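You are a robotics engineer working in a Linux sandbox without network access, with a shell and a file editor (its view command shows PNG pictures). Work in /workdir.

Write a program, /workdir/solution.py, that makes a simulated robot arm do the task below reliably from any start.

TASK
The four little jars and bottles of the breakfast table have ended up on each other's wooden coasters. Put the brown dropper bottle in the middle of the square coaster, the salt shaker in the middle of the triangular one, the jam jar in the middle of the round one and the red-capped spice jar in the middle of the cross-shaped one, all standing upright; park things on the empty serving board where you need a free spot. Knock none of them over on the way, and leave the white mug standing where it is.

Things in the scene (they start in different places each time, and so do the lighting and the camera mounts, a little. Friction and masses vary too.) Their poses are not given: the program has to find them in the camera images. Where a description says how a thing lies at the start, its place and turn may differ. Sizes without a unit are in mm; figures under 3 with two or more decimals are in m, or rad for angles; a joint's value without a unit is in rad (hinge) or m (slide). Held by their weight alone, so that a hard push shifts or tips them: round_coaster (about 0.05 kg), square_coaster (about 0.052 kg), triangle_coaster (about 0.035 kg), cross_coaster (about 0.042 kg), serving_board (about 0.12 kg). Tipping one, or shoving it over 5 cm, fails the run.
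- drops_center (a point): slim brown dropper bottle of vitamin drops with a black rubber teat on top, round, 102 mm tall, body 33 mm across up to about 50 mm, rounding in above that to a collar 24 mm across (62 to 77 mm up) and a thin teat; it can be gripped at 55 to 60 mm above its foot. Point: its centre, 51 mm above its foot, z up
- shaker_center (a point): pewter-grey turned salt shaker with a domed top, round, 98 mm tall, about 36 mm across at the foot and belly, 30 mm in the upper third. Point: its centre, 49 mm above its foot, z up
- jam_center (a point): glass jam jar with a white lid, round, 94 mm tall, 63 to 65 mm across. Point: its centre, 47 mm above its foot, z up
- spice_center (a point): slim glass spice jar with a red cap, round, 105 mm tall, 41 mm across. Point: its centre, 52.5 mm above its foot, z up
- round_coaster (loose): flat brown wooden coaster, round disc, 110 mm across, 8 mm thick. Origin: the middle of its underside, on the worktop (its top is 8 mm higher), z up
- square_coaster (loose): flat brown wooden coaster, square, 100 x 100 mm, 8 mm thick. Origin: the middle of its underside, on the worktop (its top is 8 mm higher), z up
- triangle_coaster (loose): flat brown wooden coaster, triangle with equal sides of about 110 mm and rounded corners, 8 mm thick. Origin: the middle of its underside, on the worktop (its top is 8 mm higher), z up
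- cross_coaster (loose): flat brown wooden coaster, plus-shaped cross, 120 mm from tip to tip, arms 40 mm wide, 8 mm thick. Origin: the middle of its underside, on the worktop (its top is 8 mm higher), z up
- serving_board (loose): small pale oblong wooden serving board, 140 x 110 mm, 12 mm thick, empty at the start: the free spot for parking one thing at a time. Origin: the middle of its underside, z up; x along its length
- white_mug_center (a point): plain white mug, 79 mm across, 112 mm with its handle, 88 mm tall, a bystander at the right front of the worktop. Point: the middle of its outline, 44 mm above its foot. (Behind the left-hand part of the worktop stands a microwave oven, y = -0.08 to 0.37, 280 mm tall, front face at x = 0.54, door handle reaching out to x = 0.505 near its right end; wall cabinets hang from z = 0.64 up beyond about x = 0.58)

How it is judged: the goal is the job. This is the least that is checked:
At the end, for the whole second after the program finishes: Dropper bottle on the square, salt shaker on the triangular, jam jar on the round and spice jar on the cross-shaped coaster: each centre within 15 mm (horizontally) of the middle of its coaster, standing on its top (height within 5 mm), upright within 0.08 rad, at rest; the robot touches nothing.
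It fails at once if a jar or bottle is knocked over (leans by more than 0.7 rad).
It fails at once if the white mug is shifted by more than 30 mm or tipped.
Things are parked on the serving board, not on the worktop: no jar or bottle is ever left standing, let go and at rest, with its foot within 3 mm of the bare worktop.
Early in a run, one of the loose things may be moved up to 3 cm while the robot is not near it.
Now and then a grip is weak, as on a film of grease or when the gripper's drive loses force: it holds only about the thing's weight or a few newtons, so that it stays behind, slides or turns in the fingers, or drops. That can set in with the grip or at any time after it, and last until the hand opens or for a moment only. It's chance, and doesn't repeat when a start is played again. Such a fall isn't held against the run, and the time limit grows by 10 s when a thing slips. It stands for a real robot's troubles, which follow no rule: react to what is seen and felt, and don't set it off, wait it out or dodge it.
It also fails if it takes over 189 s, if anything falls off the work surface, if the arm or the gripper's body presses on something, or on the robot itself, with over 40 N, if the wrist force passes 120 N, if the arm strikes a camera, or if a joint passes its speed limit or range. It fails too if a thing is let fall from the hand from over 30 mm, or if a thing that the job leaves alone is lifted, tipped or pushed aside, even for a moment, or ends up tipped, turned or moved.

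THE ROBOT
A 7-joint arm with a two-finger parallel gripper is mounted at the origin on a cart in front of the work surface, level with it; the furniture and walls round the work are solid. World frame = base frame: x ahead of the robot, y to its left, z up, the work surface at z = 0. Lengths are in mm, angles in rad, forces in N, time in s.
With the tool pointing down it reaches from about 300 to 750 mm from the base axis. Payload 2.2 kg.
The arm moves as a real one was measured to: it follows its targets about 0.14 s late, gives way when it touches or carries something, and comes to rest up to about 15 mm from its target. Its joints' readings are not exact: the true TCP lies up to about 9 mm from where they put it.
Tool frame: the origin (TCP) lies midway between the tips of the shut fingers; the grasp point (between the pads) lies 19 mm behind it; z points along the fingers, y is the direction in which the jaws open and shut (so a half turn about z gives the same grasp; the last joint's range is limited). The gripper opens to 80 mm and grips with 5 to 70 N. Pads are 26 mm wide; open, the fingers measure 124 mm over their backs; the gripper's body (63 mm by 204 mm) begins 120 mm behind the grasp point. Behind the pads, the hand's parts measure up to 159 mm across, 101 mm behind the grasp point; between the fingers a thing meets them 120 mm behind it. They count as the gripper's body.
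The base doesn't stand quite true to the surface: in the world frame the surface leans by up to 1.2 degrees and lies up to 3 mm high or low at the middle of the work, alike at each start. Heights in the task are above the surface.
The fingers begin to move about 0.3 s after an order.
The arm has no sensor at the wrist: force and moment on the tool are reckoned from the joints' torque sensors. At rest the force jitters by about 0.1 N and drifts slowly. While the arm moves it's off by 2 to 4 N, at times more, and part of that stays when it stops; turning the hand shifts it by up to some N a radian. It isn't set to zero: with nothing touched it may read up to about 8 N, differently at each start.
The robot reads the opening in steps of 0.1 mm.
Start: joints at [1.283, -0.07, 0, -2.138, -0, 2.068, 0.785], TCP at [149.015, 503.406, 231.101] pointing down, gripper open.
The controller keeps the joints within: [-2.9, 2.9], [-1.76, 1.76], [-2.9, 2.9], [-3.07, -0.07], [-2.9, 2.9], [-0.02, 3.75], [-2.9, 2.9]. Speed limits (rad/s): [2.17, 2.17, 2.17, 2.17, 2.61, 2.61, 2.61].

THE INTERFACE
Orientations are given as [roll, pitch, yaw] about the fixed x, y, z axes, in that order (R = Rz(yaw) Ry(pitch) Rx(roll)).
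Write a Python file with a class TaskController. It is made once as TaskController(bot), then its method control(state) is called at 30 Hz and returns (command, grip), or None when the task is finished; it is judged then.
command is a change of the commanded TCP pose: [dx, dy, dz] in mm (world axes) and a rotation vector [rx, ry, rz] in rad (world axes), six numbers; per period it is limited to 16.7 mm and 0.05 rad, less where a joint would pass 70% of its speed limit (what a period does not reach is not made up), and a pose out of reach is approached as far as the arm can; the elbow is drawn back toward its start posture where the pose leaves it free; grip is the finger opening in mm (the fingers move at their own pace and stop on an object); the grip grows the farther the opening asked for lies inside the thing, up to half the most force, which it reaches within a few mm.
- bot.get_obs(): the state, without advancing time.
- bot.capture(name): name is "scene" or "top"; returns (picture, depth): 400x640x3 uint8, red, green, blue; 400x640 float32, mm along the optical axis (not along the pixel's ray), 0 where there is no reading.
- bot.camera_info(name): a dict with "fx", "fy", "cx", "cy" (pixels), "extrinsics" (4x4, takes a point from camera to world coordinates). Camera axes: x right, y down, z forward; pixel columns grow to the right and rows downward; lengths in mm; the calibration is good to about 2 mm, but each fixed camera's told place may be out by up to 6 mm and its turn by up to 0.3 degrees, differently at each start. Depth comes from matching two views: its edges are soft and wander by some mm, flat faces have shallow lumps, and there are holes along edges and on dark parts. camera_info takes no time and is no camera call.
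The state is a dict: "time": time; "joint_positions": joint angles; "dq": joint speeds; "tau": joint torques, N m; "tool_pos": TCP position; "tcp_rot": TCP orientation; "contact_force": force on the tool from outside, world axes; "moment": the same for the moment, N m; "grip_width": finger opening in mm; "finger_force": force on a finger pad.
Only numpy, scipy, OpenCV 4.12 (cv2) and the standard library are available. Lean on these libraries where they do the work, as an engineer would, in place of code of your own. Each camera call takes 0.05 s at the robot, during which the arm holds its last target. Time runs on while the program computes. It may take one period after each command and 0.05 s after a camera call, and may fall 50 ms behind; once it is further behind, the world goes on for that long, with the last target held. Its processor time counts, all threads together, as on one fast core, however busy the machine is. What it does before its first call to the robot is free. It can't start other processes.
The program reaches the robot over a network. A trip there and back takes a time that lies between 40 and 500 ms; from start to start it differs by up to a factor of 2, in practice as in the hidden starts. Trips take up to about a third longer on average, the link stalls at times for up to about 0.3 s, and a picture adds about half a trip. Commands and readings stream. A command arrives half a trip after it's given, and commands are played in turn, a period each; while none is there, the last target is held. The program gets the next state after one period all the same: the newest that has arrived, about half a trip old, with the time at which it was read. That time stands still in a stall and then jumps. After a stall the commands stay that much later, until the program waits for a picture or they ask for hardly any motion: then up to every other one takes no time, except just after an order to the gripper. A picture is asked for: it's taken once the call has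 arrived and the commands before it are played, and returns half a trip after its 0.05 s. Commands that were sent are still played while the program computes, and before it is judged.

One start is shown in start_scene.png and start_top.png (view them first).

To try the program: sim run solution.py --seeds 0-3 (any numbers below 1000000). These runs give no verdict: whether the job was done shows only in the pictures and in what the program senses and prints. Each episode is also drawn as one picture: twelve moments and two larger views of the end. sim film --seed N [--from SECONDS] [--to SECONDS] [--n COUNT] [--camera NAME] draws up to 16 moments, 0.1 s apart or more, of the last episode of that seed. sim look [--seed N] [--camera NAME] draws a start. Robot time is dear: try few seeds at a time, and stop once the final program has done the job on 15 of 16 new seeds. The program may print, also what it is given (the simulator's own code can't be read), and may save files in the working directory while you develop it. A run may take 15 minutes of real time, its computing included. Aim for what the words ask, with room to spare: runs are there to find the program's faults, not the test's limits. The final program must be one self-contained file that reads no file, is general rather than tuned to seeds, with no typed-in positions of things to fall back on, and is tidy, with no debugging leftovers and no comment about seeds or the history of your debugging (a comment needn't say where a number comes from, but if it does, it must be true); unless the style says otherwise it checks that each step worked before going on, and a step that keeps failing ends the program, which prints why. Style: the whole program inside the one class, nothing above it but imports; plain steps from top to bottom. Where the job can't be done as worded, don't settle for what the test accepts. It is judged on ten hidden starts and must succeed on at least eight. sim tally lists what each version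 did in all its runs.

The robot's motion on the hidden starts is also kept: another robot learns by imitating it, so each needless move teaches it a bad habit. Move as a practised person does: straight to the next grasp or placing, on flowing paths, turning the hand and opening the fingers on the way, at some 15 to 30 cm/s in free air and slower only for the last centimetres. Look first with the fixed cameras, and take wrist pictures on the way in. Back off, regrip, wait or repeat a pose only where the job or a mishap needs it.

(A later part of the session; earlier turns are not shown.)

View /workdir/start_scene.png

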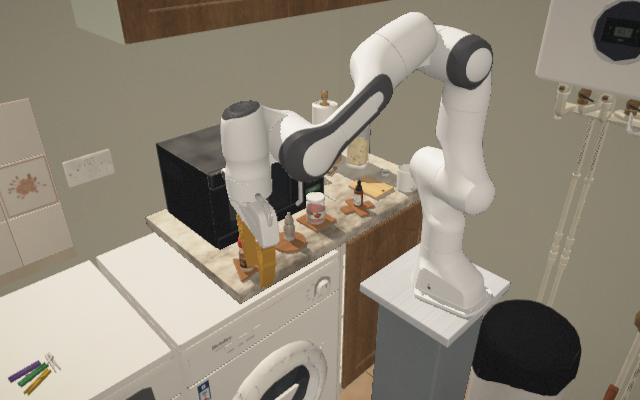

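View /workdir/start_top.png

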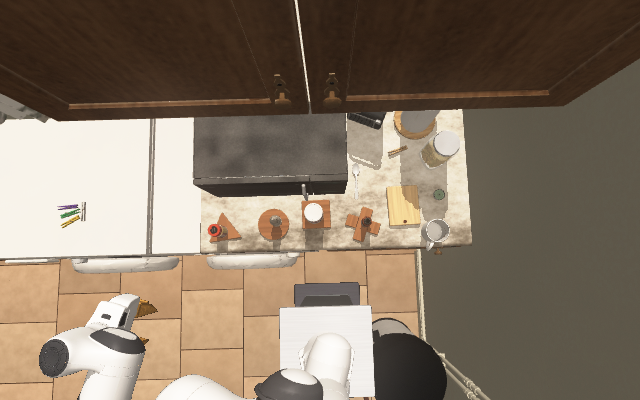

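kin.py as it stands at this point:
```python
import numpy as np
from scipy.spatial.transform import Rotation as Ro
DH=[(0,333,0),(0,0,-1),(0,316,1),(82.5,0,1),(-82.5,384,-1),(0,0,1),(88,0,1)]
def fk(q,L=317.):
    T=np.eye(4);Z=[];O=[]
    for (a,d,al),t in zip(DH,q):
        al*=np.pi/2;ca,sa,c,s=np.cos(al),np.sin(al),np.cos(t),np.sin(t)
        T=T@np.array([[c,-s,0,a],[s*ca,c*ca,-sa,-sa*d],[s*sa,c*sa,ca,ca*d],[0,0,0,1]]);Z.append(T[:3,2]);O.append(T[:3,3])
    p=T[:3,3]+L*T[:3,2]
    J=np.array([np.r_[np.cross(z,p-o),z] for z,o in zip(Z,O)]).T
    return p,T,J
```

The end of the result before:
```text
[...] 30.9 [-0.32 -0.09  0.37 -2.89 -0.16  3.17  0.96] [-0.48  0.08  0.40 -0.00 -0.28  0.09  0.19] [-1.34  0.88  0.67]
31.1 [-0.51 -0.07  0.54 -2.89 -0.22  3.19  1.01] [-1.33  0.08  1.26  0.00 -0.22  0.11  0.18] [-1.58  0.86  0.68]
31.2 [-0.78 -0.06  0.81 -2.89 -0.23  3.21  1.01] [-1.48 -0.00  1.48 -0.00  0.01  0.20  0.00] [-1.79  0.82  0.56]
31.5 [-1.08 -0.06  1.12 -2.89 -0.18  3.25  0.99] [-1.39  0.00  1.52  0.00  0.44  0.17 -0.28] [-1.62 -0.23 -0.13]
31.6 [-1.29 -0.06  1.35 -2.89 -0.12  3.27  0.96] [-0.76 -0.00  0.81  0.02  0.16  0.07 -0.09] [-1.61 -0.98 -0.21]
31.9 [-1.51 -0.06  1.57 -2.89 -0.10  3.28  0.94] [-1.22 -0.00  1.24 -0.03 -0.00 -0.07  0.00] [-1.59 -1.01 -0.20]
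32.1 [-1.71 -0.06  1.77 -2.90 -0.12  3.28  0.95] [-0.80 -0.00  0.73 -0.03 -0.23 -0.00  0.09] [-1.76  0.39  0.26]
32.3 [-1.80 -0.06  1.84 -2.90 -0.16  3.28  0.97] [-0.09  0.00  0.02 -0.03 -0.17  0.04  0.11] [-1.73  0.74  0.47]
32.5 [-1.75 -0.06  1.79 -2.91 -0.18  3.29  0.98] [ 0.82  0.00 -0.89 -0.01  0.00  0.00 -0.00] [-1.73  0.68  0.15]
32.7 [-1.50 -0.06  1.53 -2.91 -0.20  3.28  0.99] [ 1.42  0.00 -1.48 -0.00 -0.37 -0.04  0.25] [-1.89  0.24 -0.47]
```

```bash
cd /workdir; cat > a3.py <<'E'
from kin import *
q0=np.array([1.283,-.07,0,-2.138,0,2.068,.785]);Lt=312.3
Rz=Ro.from_euler('z',-np.pi/4).as_matrix()
def stepik(q,p,R,g=.015):
    q=q.copy()
    for it in range(2):
        x,T,J=fk(q,Lt);J=J.copy();J[:3]/=1000
        e=np.r_[(p-x)/1000,Ro.from_matrix(R@(T[:3,:3]@Rz).T).as_rotvec()]
        Ji=J.T@np.linalg.inv(J@J.T+1e-6*np.eye(6))
        q+=Ji@e+(it==0)*g*(np.eye(7)-Ji@J)@(q0-q)
    return q
def test(x,y,lean,yaw):
    R=Ro.from_euler('xyz',[180,-lean,yaw],degrees=True).as_matrix()
    az=np.arctan2(y,x);q=np.array([az,-.3,0,-2.6,0,2.5,.785+az-np.radians(yaw)])
    for i in range(60): q=stepik(q,np.array([x-25,y,160.]),R)
    m=0;q4=0
    for z in np.arange(160,35,-100/30):
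        qn=stepik(q,np.array([x-25*(z-35)/125,y,z]),R);m=max(m,np.max(abs(qn-q)*30/np.array([2.17]*4+[2.61]*3)));q=qn;q4=min(q4,q[3])
    return '%.2f/%.2f/%+.1f'%(m,q4,q[4])
for fr in (0.33,.6,1):
  for lean in (8,12,15,18,21):
    print(fr,lean,[test(x,y,lean,np.degrees(np.arctan2(y,x))*fr+3) for x,y in((400,0),(440,30),(470,30),(420,-150),(450,190),(440,340),(540,-250),(420,-370))])
E
python3 a3.py
```

```text
0.33 8 ['0.20/-2.87/-0.2', '0.19/-2.75/-0.0', '0.20/-2.66/+0.1', '0.37/-2.73/+0.1', '0.15/-2.60/-0.0', '0.13/-2.36/-0.0', '0.12/-2.23/+0.5', '0.16/-2.33/+0.5']
0.33 12 ['0.22/-2.94/-0.2', '0.25/-2.82/-0.1', '0.29/-2.73/+0.1', '0.62/-2.79/+0.2', '0.16/-2.66/-0.1', '0.13/-2.43/-0.1', '0.14/-2.30/+0.6', '0.20/-2.39/+0.7']
0.33 15 ['0.23/-2.99/-0.2', '0.32/-2.87/-0.1', '0.44/-2.78/+0.1', '1.10/-2.84/+0.4', '0.17/-2.71/-0.3', '0.14/-2.47/-0.2', '0.17/-2.35/+0.7', '0.24/-2.43/+0.8']
0.33 18 ['0.25/-3.04/-0.2', '0.40/-2.92/-0.1', '0.89/-2.83/+0.2', '2.35/-2.89/+0.4', '0.18/-2.76/-0.5', '0.15/-2.51/-0.4', '0.21/-2.40/+0.8', '0.30/-2.47/+1.0']
0.33 21 ['0.27/-3.09/-0.2', '1.09/-2.96/-0.2', '4.24/-2.87/+0.9', '1.53/-2.93/+0.2', '0.46/-2.80/-1.0', '0.15/-2.55/-0.7', '0.26/-2.45/+1.0', '0.37/-2.51/+1.1']
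0.6 8 ['0.20/-2.87/-0.2', '0.20/-2.75/-0.0', '0.20/-2.66/+0.1', '0.34/-2.73/+0.1', '0.15/-2.60/+0.0', '0.13/-2.37/+0.0', '0.13/-2.23/+0.4', '0.16/-2.34/+0.5']
0.6 12 ['0.22/-2.94/-0.2', '0.27/-2.82/-0.0', '0.30/-2.73/+0.1', '0.55/-2.80/+0.1', '0.16/-2.67/-0.0', '0.13/-2.44/-0.0', '0.14/-2.31/+0.5', '0.21/-2.41/+0.6']
0.6 15 ['0.23/-2.99/-0.2', '0.38/-2.87/-0.0', '0.47/-2.78/+0.1', '0.98/-2.84/+0.3', '0.17/-2.72/-0.1', '0.14/-2.49/-0.1', '0.17/-2.36/+0.6', '0.27/-2.46/+0.7']
0.6 18 ['0.25/-3.04/-0.2', '0.67/-2.92/-0.0', '0.98/-2.83/+0.3', '2.71/-2.89/+0.5', '0.18/-2.77/-0.3', '0.15/-2.54/-0.2', '0.22/-2.42/+0.7', '0.34/-2.51/+0.9']
0.6 21 ['0.27/-3.09/-0.2', '0.44/-2.97/-0.2', '4.40/-2.87/+1.0', '2.16/-2.94/+0.1', '0.49/-2.81/-0.8', '0.16/-2.58/-0.4', '0.28/-2.47/+0.9', '0.46/-2.56/+1.1']
1 8 ['0.20/-2.87/-0.2', '0.21/-2.75/+0.0', '0.21/-2.66/+0.1', '0.29/-2.73/+0.0', '0.16/-2.60/+0.1', '0.13/-2.37/+0.1', '0.13/-2.24/+0.4', '0.17/-2.36/+0.4']
1 12 ['0.22/-2.94/-0.2', '0.30/-2.82/-0.0', '0.32/-2.73/+0.1', '0.41/-2.80/+0.0', '0.21/-2.67/+0.1', '0.13/-2.45/+0.2', '0.14/-2.32/+0.4', '0.21/-2.43/+0.5']
1 15 ['0.23/-2.99/-0.2', '0.46/-2.87/+0.0', '0.51/-2.78/+0.2', '0.62/-2.85/+0.0', '0.32/-2.72/+0.2', '0.14/-2.50/+0.2', '0.17/-2.38/+0.5', '0.27/-2.49/+0.5']
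1 18 ['0.25/-3.04/-0.2', '1.04/-2.92/+0.1', '1.06/-2.83/+0.4', '1.46/-2.90/+0.1', '0.56/-2.77/+0.4', '0.15/-2.55/+0.3', '0.21/-2.43/+0.6', '0.34/-2.54/+0.7']
1 21 ['0.27/-3.09/-0.2', '3.25/-2.97/-0.2', '4.77/-2.88/+1.2', '6.06/-2.94/-0.2', '1.36/-2.82/+0.9', '0.22/-2.60/+0.4', '0.27/-2.48/+0.7', '0.48/-2.59/+0.8']
```

```bash
cd /workdir; python3 - <<'E'
import pickle,numpy as np
from kin import *
np.set_printoptions(precision=1,suppress=True,floatmode='fixed',linewidth=200)
d=pickle.load(open('data/r_37305.pkl','rb'));L=d['log']
for p in d['pics'][1:8]:
    k=p['k'];s=p['st'];v=(fk(s['joint_positions'],312.3)[2]@s['dq'])[:3]
    print('before %.3f obs %.3f next %.3f %.3f %.3f'%(L[k]['st']['time'],s['time'],L[k+1]['st']['time'],L[k+2]['st']['time'],L[k+3]['st']['time']),'v',v,'he',p['he'],s['tool_pos'],L[k+1]['st']['tool_pos'],L[k+5]['st']['tool_pos'])
E
```

```text
before 2.517 obs 2.858 next 2.900 2.933 2.967 v [ -8.7  12.4 -18.2] he [0.2 1.7 0.0] [393.1 171.9 130.2] [392.8 172.3 129.7] [392.6 172.9 129.5]
before 8.758 obs 9.108 next 9.133 9.175 9.208 v [ 17.0 -17.1  14.5] he [0.2 1.7 0.0] [ 612.1 -239.5   63.4] [ 612.6 -239.9   63.8] [ 614.7 -241.7   66.0]
before 13.742 obs 14.125 next 14.167 14.200 14.233 v [-0.6 -0.7 -1.4] he [0.6 2.9 0.0] [406.7  21.8 129.3] [406.8  21.8 129.3] [406.8  21.8 129.3]
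before 18.233 obs 18.633 next 18.667 18.700 18.733 v [ 14.8 -10.2 -21.2] he [-3.3  5.9  0.0] [430.7 172.0  78.4] [431.2 171.8  77.8] [432.5 172.0  77.6]
before 23.333 obs 23.675 next 23.708 23.742 23.767 v [ 12.3   1.2 -20.8] he [-3.3  5.9  0.0] [ 585.0 -227.6  122.1] [ 585.4 -227.5  121.7] [ 586.2 -228.1  122.3]
before 28.908 obs 29.492 next 29.517 29.558 29.592 v [ 8.9 -7.4 -7.8] he [-0.7  5.2  0.0] [443.7  25.2  60.5] [444.0  25.0  60.4] [446.0  25.5  61.7]
before 33.492 obs 33.967 next 34.008 34.042 34.075 v [  0.6 -18.3  -9.0] he [-0.7  6.1  0.0] [423.0 117.2  35.3] [423.0 116.6  35.0] [422.8 116.7  34.7]
```

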